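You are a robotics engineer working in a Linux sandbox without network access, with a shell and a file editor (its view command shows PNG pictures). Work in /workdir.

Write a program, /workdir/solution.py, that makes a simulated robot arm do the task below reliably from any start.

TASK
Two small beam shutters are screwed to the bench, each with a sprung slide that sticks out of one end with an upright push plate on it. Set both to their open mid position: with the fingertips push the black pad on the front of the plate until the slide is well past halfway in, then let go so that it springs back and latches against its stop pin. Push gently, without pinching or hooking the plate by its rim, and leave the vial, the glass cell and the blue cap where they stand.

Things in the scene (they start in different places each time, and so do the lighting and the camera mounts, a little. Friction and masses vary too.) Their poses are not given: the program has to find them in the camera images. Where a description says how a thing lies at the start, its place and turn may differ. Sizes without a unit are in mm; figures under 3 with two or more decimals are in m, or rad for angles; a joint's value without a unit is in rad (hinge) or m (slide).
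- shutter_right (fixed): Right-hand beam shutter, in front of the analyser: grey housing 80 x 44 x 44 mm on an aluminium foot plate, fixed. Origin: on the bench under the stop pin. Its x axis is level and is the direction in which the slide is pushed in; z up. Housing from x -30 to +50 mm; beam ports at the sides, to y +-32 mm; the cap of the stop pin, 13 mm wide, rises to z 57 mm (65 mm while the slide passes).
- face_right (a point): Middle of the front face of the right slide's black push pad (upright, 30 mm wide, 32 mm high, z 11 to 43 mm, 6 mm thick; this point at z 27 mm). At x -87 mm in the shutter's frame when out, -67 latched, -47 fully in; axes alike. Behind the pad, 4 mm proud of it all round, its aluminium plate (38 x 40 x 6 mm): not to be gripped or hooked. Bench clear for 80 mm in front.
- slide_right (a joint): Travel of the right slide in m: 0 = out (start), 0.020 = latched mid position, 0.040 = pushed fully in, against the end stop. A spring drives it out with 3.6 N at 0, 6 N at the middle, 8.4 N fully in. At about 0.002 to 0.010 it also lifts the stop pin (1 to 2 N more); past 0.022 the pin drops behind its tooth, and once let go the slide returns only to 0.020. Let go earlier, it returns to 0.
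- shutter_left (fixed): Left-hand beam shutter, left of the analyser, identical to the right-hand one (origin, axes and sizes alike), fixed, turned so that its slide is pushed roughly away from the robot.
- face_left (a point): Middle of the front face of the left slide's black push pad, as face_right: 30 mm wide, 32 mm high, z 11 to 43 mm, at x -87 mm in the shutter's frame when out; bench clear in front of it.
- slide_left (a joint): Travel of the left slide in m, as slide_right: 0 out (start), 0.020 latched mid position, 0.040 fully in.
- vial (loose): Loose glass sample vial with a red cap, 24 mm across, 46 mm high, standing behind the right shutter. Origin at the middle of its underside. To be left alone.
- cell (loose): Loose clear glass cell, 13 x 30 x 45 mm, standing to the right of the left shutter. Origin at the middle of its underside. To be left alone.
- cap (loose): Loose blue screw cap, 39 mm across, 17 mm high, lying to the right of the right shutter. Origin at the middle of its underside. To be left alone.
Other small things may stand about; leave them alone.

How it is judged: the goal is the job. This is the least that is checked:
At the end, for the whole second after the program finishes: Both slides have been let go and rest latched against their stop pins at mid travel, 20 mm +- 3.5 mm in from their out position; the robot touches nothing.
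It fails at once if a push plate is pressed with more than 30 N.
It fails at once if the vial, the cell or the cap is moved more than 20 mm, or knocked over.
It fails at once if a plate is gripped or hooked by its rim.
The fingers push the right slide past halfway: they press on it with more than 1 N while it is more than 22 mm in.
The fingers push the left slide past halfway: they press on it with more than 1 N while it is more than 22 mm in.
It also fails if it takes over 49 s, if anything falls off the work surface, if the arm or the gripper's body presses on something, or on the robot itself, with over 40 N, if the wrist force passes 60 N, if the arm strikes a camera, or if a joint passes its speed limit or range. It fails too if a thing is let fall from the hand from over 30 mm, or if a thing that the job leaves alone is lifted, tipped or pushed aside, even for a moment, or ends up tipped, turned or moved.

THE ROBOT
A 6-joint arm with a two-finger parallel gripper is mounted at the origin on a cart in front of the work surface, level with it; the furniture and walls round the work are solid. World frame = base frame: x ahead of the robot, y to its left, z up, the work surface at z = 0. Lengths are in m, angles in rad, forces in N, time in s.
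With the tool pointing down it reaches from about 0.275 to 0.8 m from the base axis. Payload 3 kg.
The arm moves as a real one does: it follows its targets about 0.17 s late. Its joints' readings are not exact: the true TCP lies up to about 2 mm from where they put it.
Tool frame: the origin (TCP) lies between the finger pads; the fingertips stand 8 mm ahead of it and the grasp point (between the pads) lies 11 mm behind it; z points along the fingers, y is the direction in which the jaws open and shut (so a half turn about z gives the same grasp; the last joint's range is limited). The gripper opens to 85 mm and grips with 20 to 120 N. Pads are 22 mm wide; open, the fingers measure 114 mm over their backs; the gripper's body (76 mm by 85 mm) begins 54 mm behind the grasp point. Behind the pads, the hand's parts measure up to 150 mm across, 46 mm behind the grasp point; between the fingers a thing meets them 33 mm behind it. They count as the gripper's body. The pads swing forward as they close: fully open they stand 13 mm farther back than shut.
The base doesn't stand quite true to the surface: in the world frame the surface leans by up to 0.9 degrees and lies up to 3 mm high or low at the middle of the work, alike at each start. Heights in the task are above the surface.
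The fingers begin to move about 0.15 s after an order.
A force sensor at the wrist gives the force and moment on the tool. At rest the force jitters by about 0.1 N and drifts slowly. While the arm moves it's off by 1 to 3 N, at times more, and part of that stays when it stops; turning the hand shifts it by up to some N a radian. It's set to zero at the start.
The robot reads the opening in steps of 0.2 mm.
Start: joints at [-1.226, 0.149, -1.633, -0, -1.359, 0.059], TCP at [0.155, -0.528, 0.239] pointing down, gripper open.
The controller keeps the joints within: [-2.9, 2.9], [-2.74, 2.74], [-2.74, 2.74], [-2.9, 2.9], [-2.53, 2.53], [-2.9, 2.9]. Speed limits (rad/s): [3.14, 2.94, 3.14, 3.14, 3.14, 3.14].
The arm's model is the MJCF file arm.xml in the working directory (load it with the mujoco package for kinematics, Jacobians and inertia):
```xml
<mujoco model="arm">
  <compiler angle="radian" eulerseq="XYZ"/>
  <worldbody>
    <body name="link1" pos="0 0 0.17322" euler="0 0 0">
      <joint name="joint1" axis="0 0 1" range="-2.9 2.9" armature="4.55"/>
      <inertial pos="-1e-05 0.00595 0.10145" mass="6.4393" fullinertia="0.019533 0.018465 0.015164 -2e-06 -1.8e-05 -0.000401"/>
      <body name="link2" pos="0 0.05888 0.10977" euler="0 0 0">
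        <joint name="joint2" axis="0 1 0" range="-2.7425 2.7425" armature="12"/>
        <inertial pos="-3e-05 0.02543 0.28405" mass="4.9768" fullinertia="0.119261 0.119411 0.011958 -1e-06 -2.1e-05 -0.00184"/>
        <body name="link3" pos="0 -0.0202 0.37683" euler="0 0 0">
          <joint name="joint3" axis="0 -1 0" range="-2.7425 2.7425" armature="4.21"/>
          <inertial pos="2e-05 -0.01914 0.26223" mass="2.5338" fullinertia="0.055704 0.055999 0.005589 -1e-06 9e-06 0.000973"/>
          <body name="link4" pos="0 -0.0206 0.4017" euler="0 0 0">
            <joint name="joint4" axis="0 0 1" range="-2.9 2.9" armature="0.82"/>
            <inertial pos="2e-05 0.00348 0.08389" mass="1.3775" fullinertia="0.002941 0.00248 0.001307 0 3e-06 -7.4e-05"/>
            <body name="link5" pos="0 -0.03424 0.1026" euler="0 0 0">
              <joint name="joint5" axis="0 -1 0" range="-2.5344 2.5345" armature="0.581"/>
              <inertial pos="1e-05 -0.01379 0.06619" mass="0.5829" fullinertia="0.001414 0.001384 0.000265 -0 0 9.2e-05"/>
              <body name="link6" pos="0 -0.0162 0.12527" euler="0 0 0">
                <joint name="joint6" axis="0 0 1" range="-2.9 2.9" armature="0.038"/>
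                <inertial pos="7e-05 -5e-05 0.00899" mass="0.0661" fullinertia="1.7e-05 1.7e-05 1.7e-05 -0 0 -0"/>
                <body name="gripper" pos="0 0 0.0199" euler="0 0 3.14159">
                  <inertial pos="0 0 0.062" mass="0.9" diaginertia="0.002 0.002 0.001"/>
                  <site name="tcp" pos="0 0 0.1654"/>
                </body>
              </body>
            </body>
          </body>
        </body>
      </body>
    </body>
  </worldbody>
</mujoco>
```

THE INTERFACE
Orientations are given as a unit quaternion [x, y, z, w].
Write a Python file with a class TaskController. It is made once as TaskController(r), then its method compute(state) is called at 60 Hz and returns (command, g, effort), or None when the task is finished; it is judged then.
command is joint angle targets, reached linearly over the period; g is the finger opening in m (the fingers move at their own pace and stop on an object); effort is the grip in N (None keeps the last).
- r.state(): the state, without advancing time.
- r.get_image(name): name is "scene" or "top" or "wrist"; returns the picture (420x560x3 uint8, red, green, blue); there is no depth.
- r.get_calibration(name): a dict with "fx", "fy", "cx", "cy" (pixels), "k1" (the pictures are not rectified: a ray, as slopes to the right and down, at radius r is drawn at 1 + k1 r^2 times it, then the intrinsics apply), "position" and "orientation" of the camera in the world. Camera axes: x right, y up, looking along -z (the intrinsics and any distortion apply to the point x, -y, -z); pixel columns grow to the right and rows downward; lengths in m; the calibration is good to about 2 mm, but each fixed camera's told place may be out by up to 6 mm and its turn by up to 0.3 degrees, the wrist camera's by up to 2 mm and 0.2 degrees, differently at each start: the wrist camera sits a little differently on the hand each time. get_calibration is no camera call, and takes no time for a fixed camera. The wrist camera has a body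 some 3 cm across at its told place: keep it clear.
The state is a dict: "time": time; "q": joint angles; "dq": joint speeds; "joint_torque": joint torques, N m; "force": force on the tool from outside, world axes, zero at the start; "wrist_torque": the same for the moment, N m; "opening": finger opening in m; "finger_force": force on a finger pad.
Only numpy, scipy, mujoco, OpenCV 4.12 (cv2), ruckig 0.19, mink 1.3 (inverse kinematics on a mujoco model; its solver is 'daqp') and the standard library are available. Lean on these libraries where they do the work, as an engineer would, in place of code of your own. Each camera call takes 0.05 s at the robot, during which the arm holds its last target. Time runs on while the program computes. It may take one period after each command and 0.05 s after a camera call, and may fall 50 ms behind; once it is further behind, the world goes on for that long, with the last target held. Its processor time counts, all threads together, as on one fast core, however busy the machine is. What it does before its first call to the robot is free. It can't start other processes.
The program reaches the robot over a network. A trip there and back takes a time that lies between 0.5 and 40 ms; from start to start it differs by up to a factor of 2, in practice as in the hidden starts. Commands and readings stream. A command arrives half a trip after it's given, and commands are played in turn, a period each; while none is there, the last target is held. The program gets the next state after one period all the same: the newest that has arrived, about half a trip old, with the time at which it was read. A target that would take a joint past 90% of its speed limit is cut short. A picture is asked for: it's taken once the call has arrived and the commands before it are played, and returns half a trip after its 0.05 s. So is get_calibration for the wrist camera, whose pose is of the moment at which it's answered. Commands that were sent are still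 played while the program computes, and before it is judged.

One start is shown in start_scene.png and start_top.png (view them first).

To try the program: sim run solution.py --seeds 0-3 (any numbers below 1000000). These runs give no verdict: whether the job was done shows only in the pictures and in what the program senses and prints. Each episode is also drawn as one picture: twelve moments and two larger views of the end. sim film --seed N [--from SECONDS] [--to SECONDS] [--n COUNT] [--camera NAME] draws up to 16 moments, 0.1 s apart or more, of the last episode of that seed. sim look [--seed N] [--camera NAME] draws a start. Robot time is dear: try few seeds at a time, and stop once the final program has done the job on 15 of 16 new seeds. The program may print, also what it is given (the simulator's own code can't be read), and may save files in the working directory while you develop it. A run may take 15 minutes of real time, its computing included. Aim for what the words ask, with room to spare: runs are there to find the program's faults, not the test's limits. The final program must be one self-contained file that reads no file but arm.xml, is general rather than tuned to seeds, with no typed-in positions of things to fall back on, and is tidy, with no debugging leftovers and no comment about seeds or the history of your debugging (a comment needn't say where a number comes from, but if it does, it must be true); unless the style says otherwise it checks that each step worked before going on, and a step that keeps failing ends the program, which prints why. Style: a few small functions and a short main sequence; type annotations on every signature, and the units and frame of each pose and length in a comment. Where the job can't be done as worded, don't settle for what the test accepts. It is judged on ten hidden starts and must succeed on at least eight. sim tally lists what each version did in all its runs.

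View /workdir/start_scene.png

View /workdir/start_top.png

```bash
cd /workdir; ls -la; cat arm.xml; sim --help; sim run --help; sim look --help; sim film --help; nproc
```

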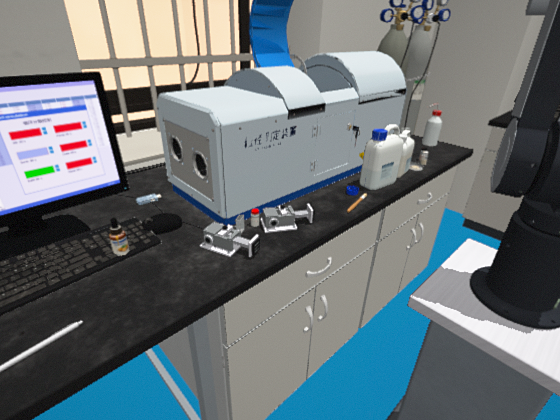

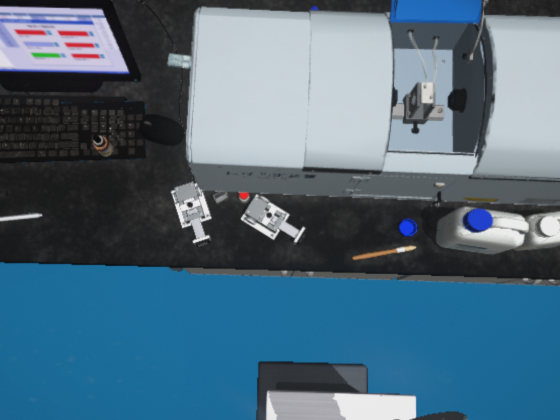

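```text
total 648
drwxr-xr-x  3 agent agent   4096 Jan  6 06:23 .
drwxr-xr-x 23 root  root    4096 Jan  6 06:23 ..
-rw-r--r--  1 agent agent   2088 Jan  1  1970 arm.xml
drwxr-xr-x  2 agent agent   4096 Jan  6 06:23 pics
-rw-r--r--  1 agent agent 385932 Jan  1  1970 start_scene.png
-rw-r--r--  1 agent agent 255738 Jan  1  1970 start_top.png
<mujoco model="arm">
  <compiler angle="radian" eulerseq="XYZ"/>
  <worldbody>
    <body name="link1" pos="0 0 0.17322" euler="0 0 0">
      <joint name="joint1" axis="0 0 1" range="-2.9 2.9" armature="4.55"/>
      <inertial pos="-1e-05 0.00595 0.10145" mass="6.4393" fullinertia="0.019533 0.018465 0.015164 -2e-06 -1.8e-05 -0.000401"/>
      <body name="link2" pos="0 0.05888 0.10977" euler="0 0 0">
        <joint name="joint2" axis="0 1 0" range="-2.7425 2.7425" armature="12"/>
        <inertial pos="-3e-05 0.02543 0.28405" mass="4.9768" fullinertia="0.119261 0.119411 0.011958 -1e-06 -2.1e-05 -0.00184"/>
        <body name="link3" pos="0 -0.0202 0.37683" euler="0 0 0">
          <joint name="joint3" axis="0 -1 0" range="-2.7425 2.7425" armature="4.21"/>
          <inertial pos="2e-05 -0.01914 0.26223" mass="2.5338" fullinertia="0.055704 0.055999 0.005589 -1e-06 9e-06 0.000973"/>
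          <body name="link4" pos="0 -0.0206 0.4017" euler="0 0 0">
            <joint name="joint4" axis="0 0 1" range="-2.9 2.9" armature="0.82"/>
            <inertial pos="2e-05 0.00348 0.08389" mass="1.3775" fullinertia="0.002941 0.00248 0.001307 0 3e-06 -7.4e-05"/>
            <body name="link5" pos="0 -0.03424 0.1026" euler="0 0 0">
              <joint name="joint5" axis="0 -1 0" range="-2.5344 2.5345" armature="0.581"/>
              <inertial pos="1e-05 -0.01379 0.06619" mass="0.5829" fullinertia="0.001414 0.001384 0.000265 -0 0 9.2e-05"/>
              <body name="link6" pos="0 -0.0162 0.12527" euler="0 0 0">
                <joint name="joint6" axis="0 0 1" range="-2.9 2.9" armature="0.038"/>
                <inertial pos="7e-05 -5e-05 0.00899" mass="0.0661" fullinertia="1.7e-05 1.7e-05 1.7e-05 -0 0 -0"/>
                <body name="gripper" pos="0 0 0.0199" euler="0 0 3.14159">
                  <inertial pos="0 0 0.062" mass="0.9" diaginertia="0.002 0.002 0.001"/>
                  <site name="tcp" pos="0 0 0.1654"/>
                </body>
              </body>
            </body>
          </body>
        </body>
      </body>
    </body>
  </worldbody>
</mujoco>usage: sim [-h] {run,look,film,tally} ...

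positional arguments:
  {run,look,film,tally}

options:
  -h, --help            show this help message and exit
usage: sim run [-h] [--seeds SEEDS] [--film] program

positional arguments:
  program

options:
  -h, --help     show this help message and exit
  --seeds SEEDS
  --film
usage: sim look [-h] [--seed SEED] [--camera CAMERA]

options:
  -h, --help       show this help message and exit
  --seed SEED
  --camera CAMERA
usage: sim film [-h] [--seed SEED] [--from START] [--to STOP] [--n N]
                [--camera CAMERA]

options:
  -h, --help       show this help message and exit
  --seed SEED
  --from START
  --to STOP
  --n N
  --camera CAMERA
4
```

```bash
cd /workdir; for s in 1 2 3 4 5 6; do sim look --seed $s --camera top; done; sim look --seed 1 --camera wrist; sim look --seed 1; ls pics; sim tally
```

```text
picture: /workdir/pics/look_1.png
picture: /workdir/pics/look_2.png
picture: /workdir/pics/look_3.png
picture: /workdir/pics/look_4.png
picture: /workdir/pics/look_5.png
picture: /workdir/pics/look_6.png
picture: /workdir/pics/look_7.png
picture: /workdir/pics/look_8.png
look_1.png
look_2.png
look_3.png
look_4.png
look_5.png
look_6.png
look_7.png
look_8.png
no runs yet
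```

```bash
cd /workdir; python -c "
import cv2,numpy as np
ims=[cv2.imread(f'pics/look_{i}.png') for i in range(1,9)]
print([i.shape for i in ims])
c=[cv2.resize(i[140:300,130:450],None,fx=2.5,fy=2.5,interpolation=cv2.INTER_CUBIC) for i in ims[:6]]
cv2.imwrite('m.png',np.vstack([np.hstack(c[i:i+2]) for i in (0,2,4)]))
cv2.imwrite('m2.png',np.hstack(ims[6:]))
"
```

View /workdir/m.png

View /workdir/m2.png

```text
[(420, 560, 3), (420, 560, 3), (420, 560, 3), (420, 560, 3), (420, 560, 3), (420, 560, 3), (420, 560, 3), (420, 560, 3)]
```

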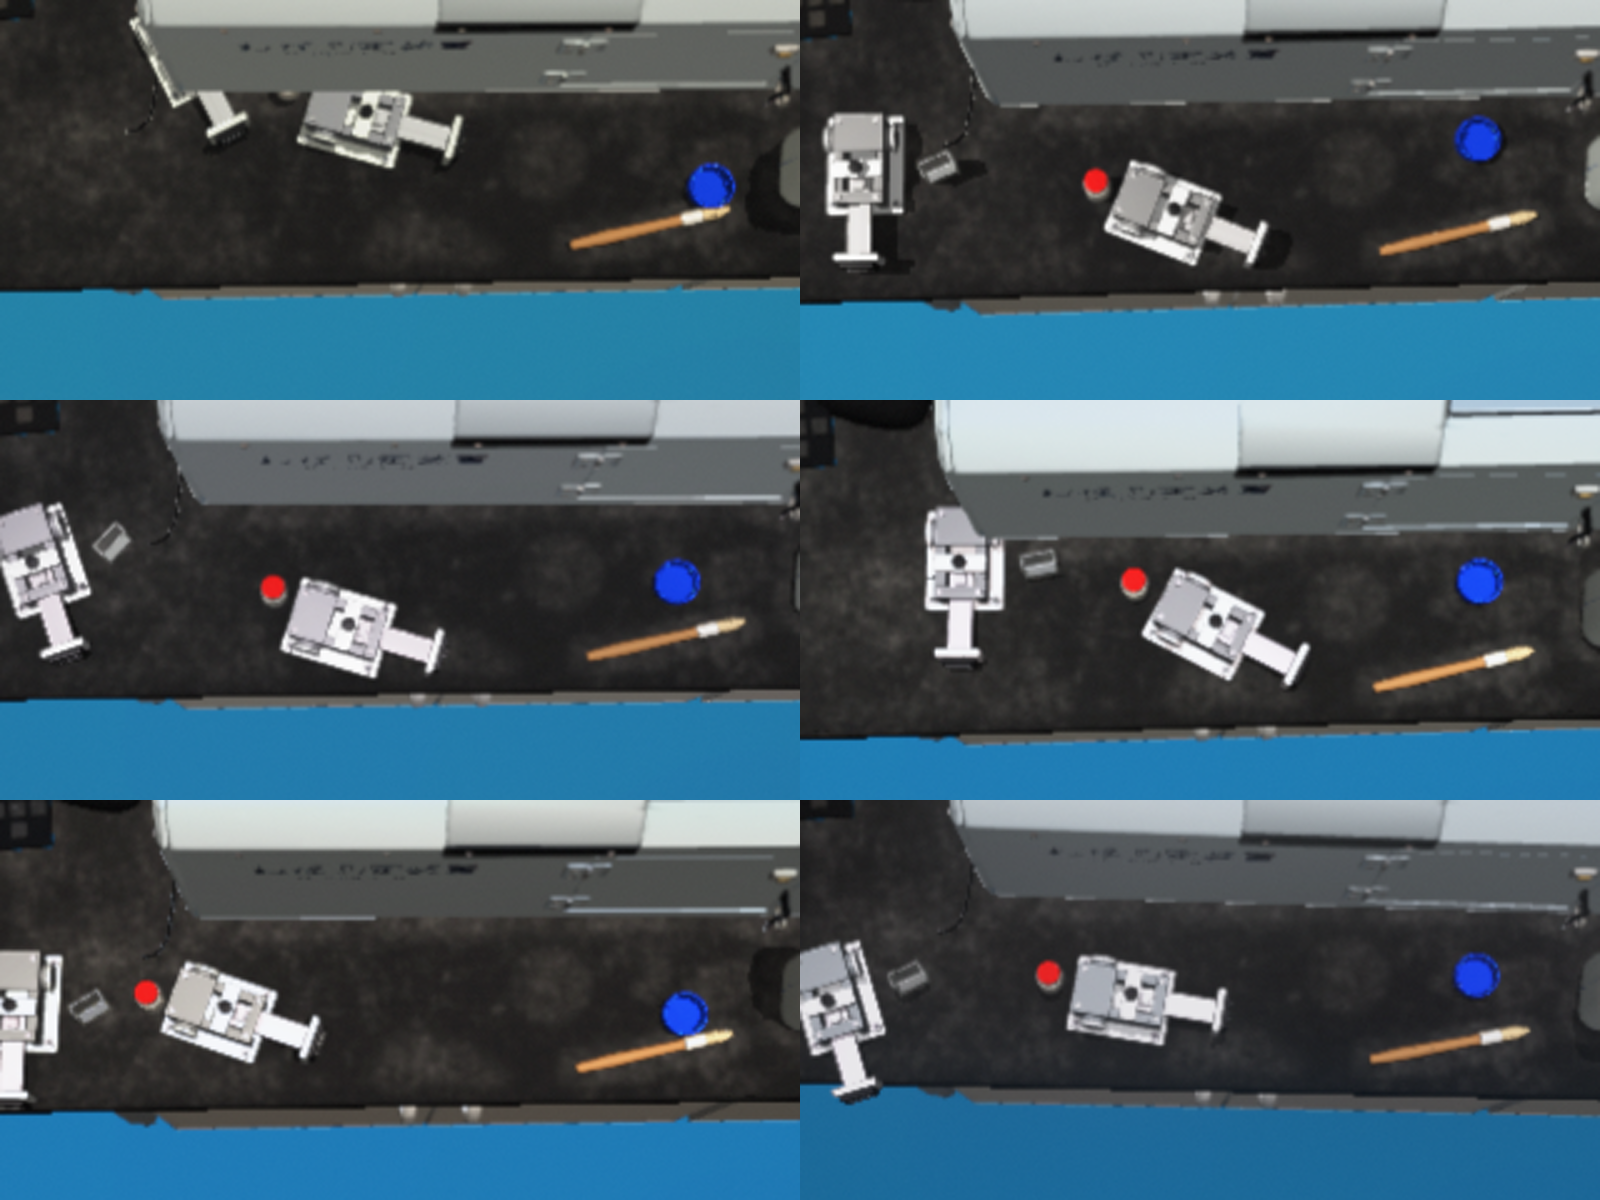

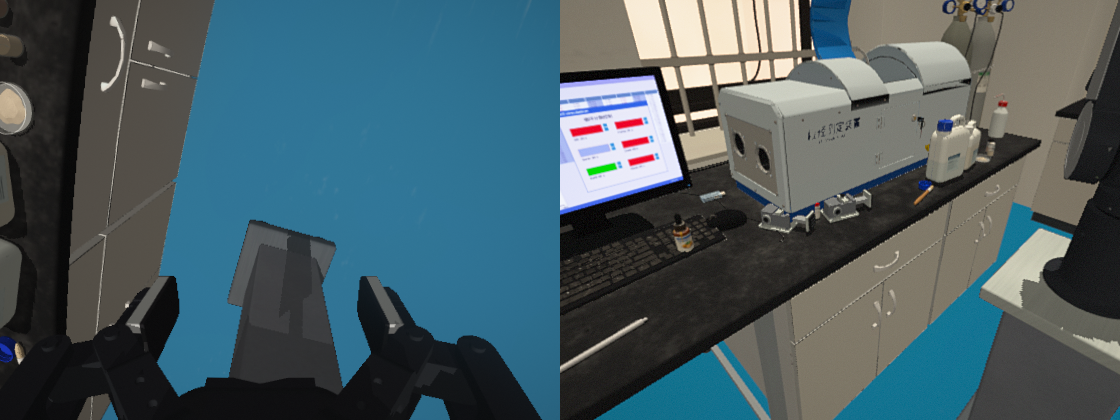

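```bash
cd /workdir; mkdir -p data; cat > probe.py <<'E'
import numpy as np, pickle, time, os
class TaskController:
    def __init__(s,r):
        s.r=r
    def compute(s,st):
        d={n:(s.r.get_image(n),s.r.get_calibration(n)) for n in ('top','scene','wrist')}
        d['state']=st
        n=len([f for f in os.listdir('data') if f.startswith('start')])
        pickle.dump(d,open(f'data/start{n}.pkl','wb'))
        print(n,{n:d[n][1] for n in ('top','scene','wrist')},st)
        return None
E
sim run probe.py --seeds 1; ls data pics
for s in 7 8 9 10 11 12 13 14 15 16 17 18; do sim look --seed $s --camera top; done
```

```text
seed 1: ran (1.57 s)
  peaks (forces smoothed over 0.04 s; joint_speed as a share of its limit): {'wrist_N': 0.03, 'joint_speed': 0.0}
  printed:
    0 {'top': {'fx': 611.2923483258032, 'fy': 611.2923483258032, 'cx': 269.744034832125, 'cy': 217.23586169589254, 'k1': 0.07830025497950024, 'position': array([0.30593562, 0.19079416, 1.34252837]), 'orientation': array([-0.04384004,  0.049678  ,  0.71210037, -0.69894435])}, 'scene': {'fx': 327.7470337293785, 'fy': 327.7470337293785, 'cx': 280.4469802379715, 'cy': 207.25098272042555, 'k1': 0.007062338745567042, 'position': array([-0.0149351 ,  0.70193685,  0.45109932]), 'orientation': array([-0.20012755,  0.46510432,  0.79176697, -0.34166065])}, 'wrist': {'fx': 318.86910233411163, 'fy': 318.86910233411163, 'cx': 279.471712271424, 'cy': 212.13715008216636, 'k1': -0.07562852010890976, 'position': array([ 0.17464626, -0.60945405,  0.37312415]), 'orientation': array([ 0.02362231, -0.16224226,  0.97640185, -0.14056625])}} {'time': 0.0, 'q': array([-1.22610645e+00,  1.49608086e-01, -1.63354346e+00,  7.54239965e-05,
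           -1.35949694e+00,  5.89014580e-02]), 'dq': array([-0.00025254,  0.00016406, -0.00077691, -0.00046747,  0.00108991,
            0.00096865]), 'joint_torque': array([ 1.77241838e-01, -3.46233184e+01,  2.01482029e+01, -6.81659106e-01,
           -5.65548449e-04,  1.25255197e-02]), 'force': array([0., 0., 0.]), 'wrist_torque': array([0.01182379, 0.00788207, 0.00445533]), 'finger_force': 0.0, 'opening': 0.08536}
1 run
data:
start0.pkl

pics:
look_1.png
look_2.png
look_3.png
look_4.png
look_5.png
look_6.png
look_7.png
look_8.png
picture: /workdir/pics/look_9.png
picture: /workdir/pics/look_10.png
picture: /workdir/pics/look_11.png
picture: /workdir/pics/look_12.png
picture: /workdir/pics/look_13.png
picture: /workdir/pics/look_14.png
picture: /workdir/pics/look_15.png
picture: /workdir/pics/look_16.png
picture: /workdir/pics/look_17.png
picture: /workdir/pics/look_18.png
picture: /workdir/pics/look_19.png
picture: /workdir/pics/look_20.png
```

```bash
cd /workdir; python -c "
import cv2,numpy as np
ims=[cv2.imread(f'pics/look_{i}.png') for i in range(9,21)]
c=[cv2.resize(i[130:300,90:450],None,fx=1.6,fy=1.6,interpolation=cv2.INTER_CUBIC) for i in ims]
cv2.imwrite('m.png',np.vstack([np.hstack(c[i:i+3]) for i in (0,3,6,9)]))
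a=cv2.imread('pics/look_8.png')[130:280,140:400]
b=cv2.imread('start_scene.png')[150:300,140:400]
cv2.imwrite('m2.png',cv2.resize(np.vstack([a,b]),None,fx=4,fy=4,interpolation=cv2.INTER_CUBIC))
import pickle,mujoco
from scipy.spatial.transform import Rotation as R
d=pickle.load(open('data/start0.pkl','rb'))
m=mujoco.MjModel.from_xml_path('arm.xml');dd=mujoco.MjData(m);dd.qpos[:]=d['state']['q'];mujoco.mj_forward(m,dd)
p=dd.site_xpos[0];Rt=dd.site_xmat[0].reshape(3,3);print(p,Rt)
c=d['wrist'][1];print(Rt.T@(c['position']-p));print(Rt.T@R.from_quat(c['orientation']).as_matrix())
"
```

View /workdir/m.png

View /workdir/m2.png

```text
[ 0.15501052 -0.52745607  0.23874942] [[ 2.81901154e-01 -9.59443410e-01 -2.87361279e-04]
 [-9.59442869e-01 -2.81901300e-01  1.01864570e-03]
 [-1.05834043e-03 -1.14506695e-05 -9.99999440e-01]]
[ 0.0840655   0.00427442 -0.13446382]
[[ 2.72630562e-04  9.46580819e-01  3.22466553e-01]
 [ 9.99999822e-01 -8.71877959e-05 -5.89519180e-04]
 [-5.29912401e-04  3.22466657e-01 -9.46580675e-01]]
```

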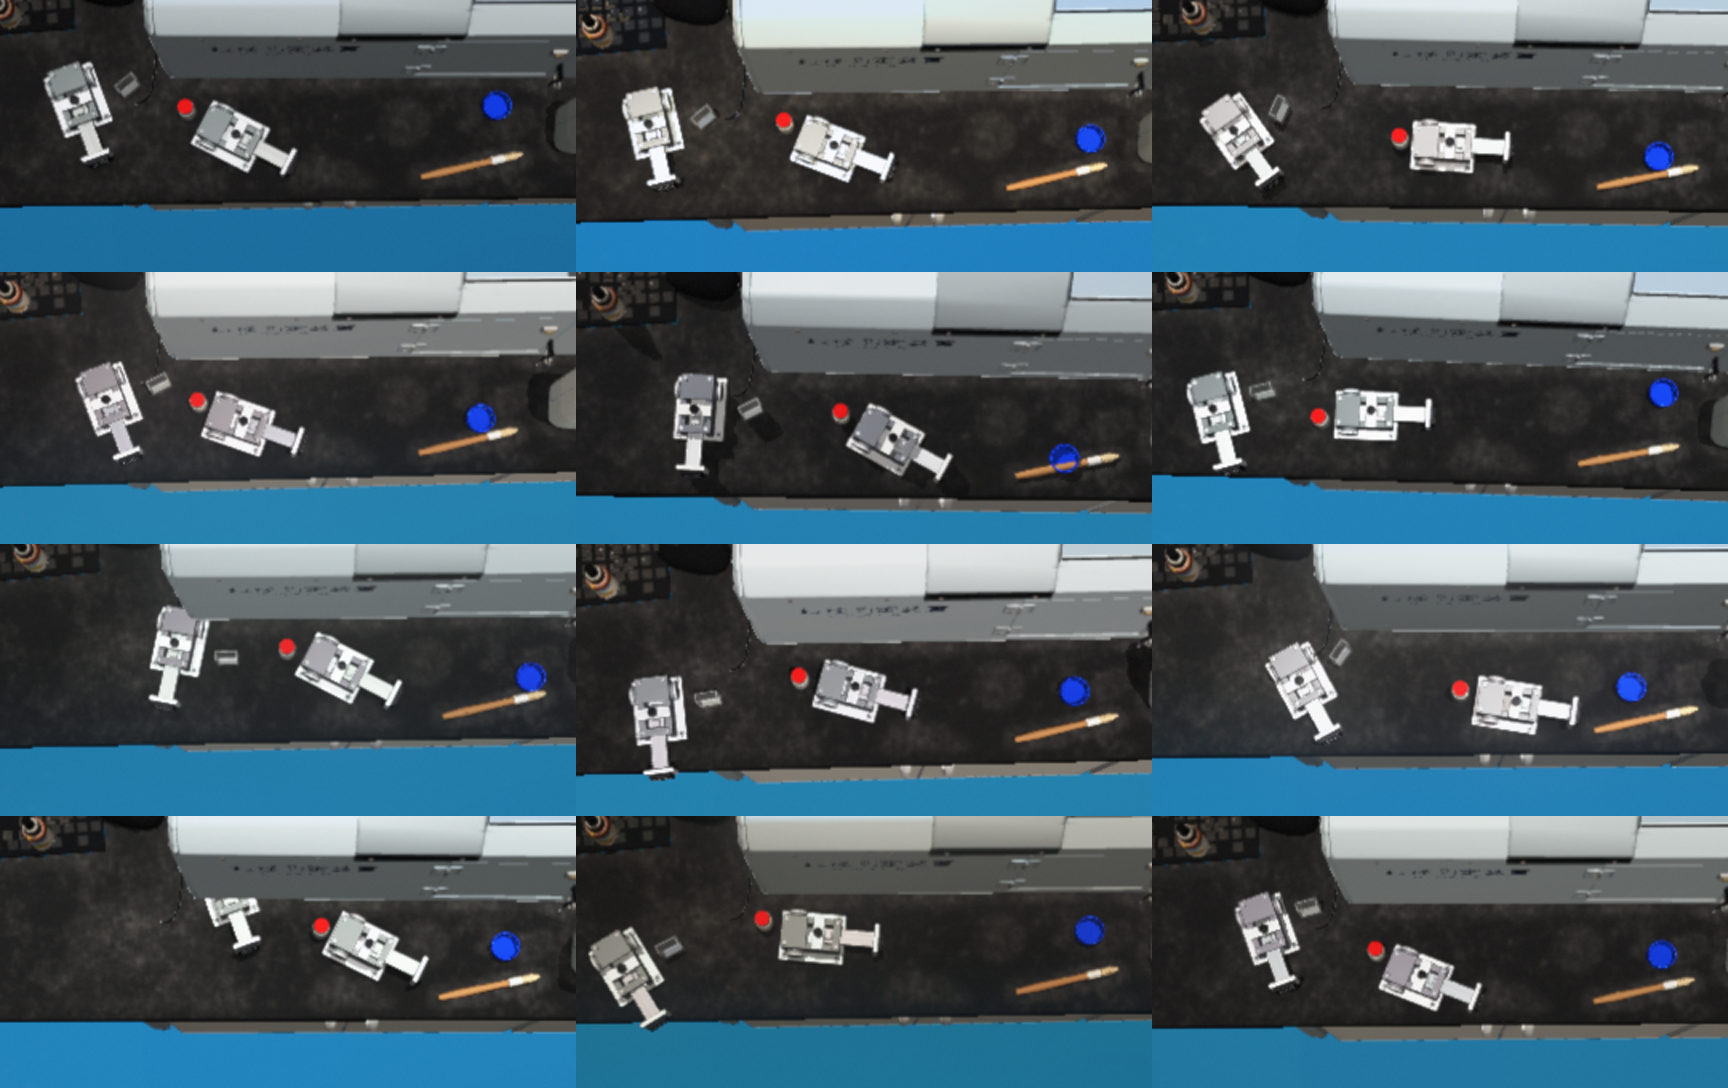

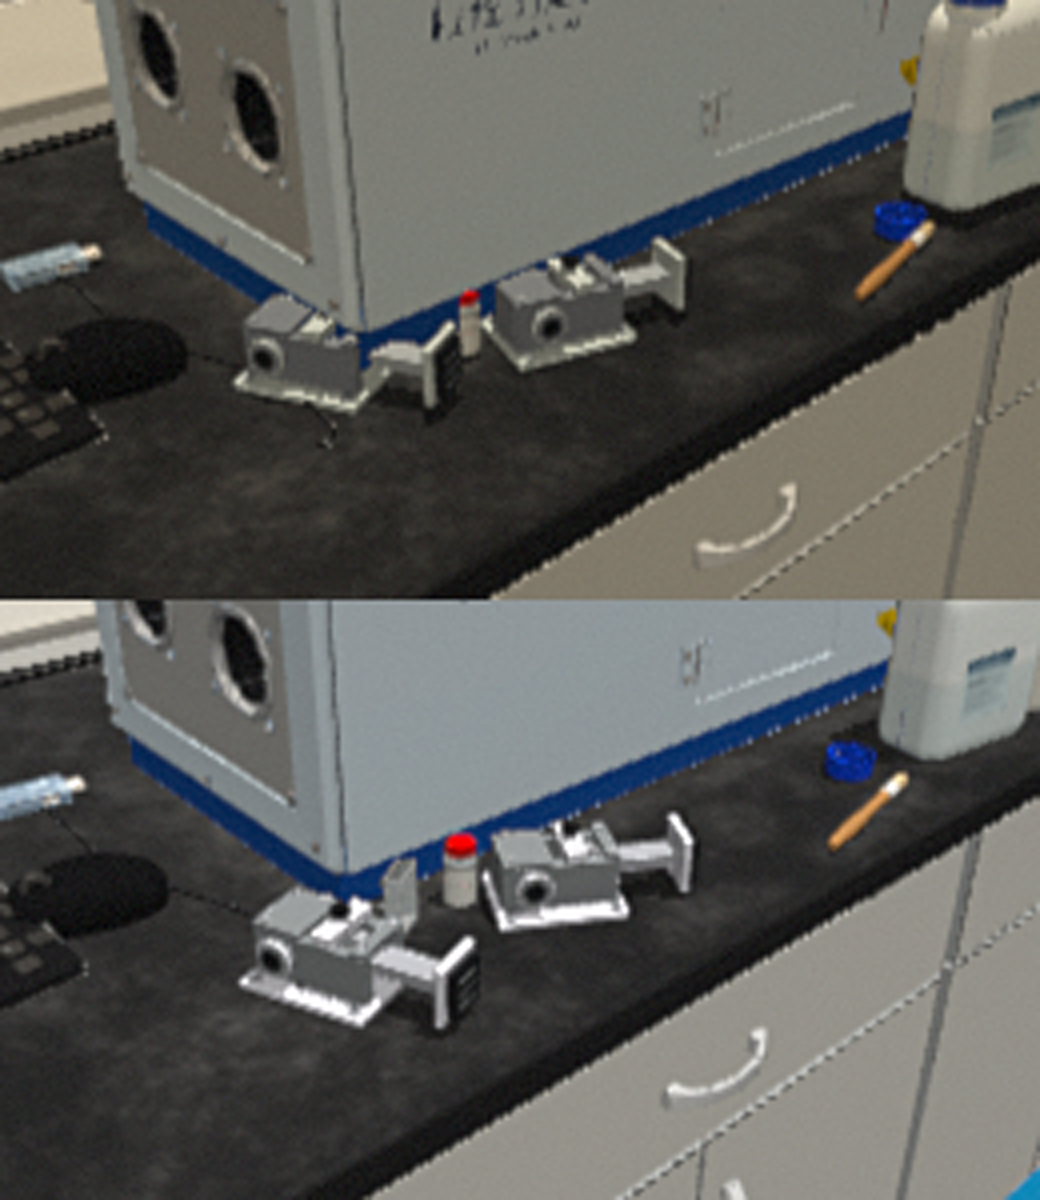

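```bash
cd /workdir; cat > geo.py <<'E'
import numpy as np,cv2,pickle
from scipy.spatial.transform import Rotation as R
def proj(c,P):
    v=(np.asarray(P,float)-c['position'])@R.from_quat(c['orientation']).as_matrix()
    s=np.stack([v[...,0],-v[...,1]],-1)/-v[...,2:]
    s=s*(1+c['k1']*(s**2).sum(-1,keepdims=True))
    return s*[c['fx'],c['fy']]+[c['cx'],c['cy']]
def ray(c,uv):
    d=(np.array(uv,float)-[c['cx'],c['cy']])/[c['fx'],c['fy']];s=d.copy()
    for _ in range(20): s=d/(1+c['k1']*(s@s))
    return R.from_quat(c['orientation']).apply([s[0],-s[1],-1])
def atz(c,uv,z):
    r=ray(c,uv);return c['position']+r*(z-c['position'][2])/r[2]
def tri(obs):
    A=0;b=0
    for c,uv in obs:
        r=ray(c,uv);r/=np.linalg.norm(r);M=np.eye(3)-np.outer(r,r);A=A+M;b=b+M@c['position']
    return np.linalg.solve(A,b)
E
python -c "
from geo import *
d=pickle.load(open('data/start0.pkl','rb'))
im,c=d['top'];im=cv2.resize(im[...,::-1],None,fx=3,fy=3,interpolation=cv2.INTER_CUBIC)
def grid(im,c):
  for x in np.arange(0.3,0.81,0.1):
    for y in np.arange(-0.5,0.61,0.1):
        p=((proj(c,[x,y,0])+.5)*3).astype(int);cv2.circle(im,tuple(map(int,p)),2,(0,255,255),-1);cv2.putText(im,'%.1f,%.1f'%(x,y),tuple(map(int,p)),0,0.45,(0,255,0))
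grid(im,c);cv2.imwrite('m.png',im)
im,c=d['scene'];im=cv2.resize(im[...,::-1],None,fx=3,fy=3,interpolation=cv2.INTER_CUBIC);grid(im,c);cv2.imwrite('m2.png',im)
"
```

View /workdir/m.png

View /workdir/m2.png

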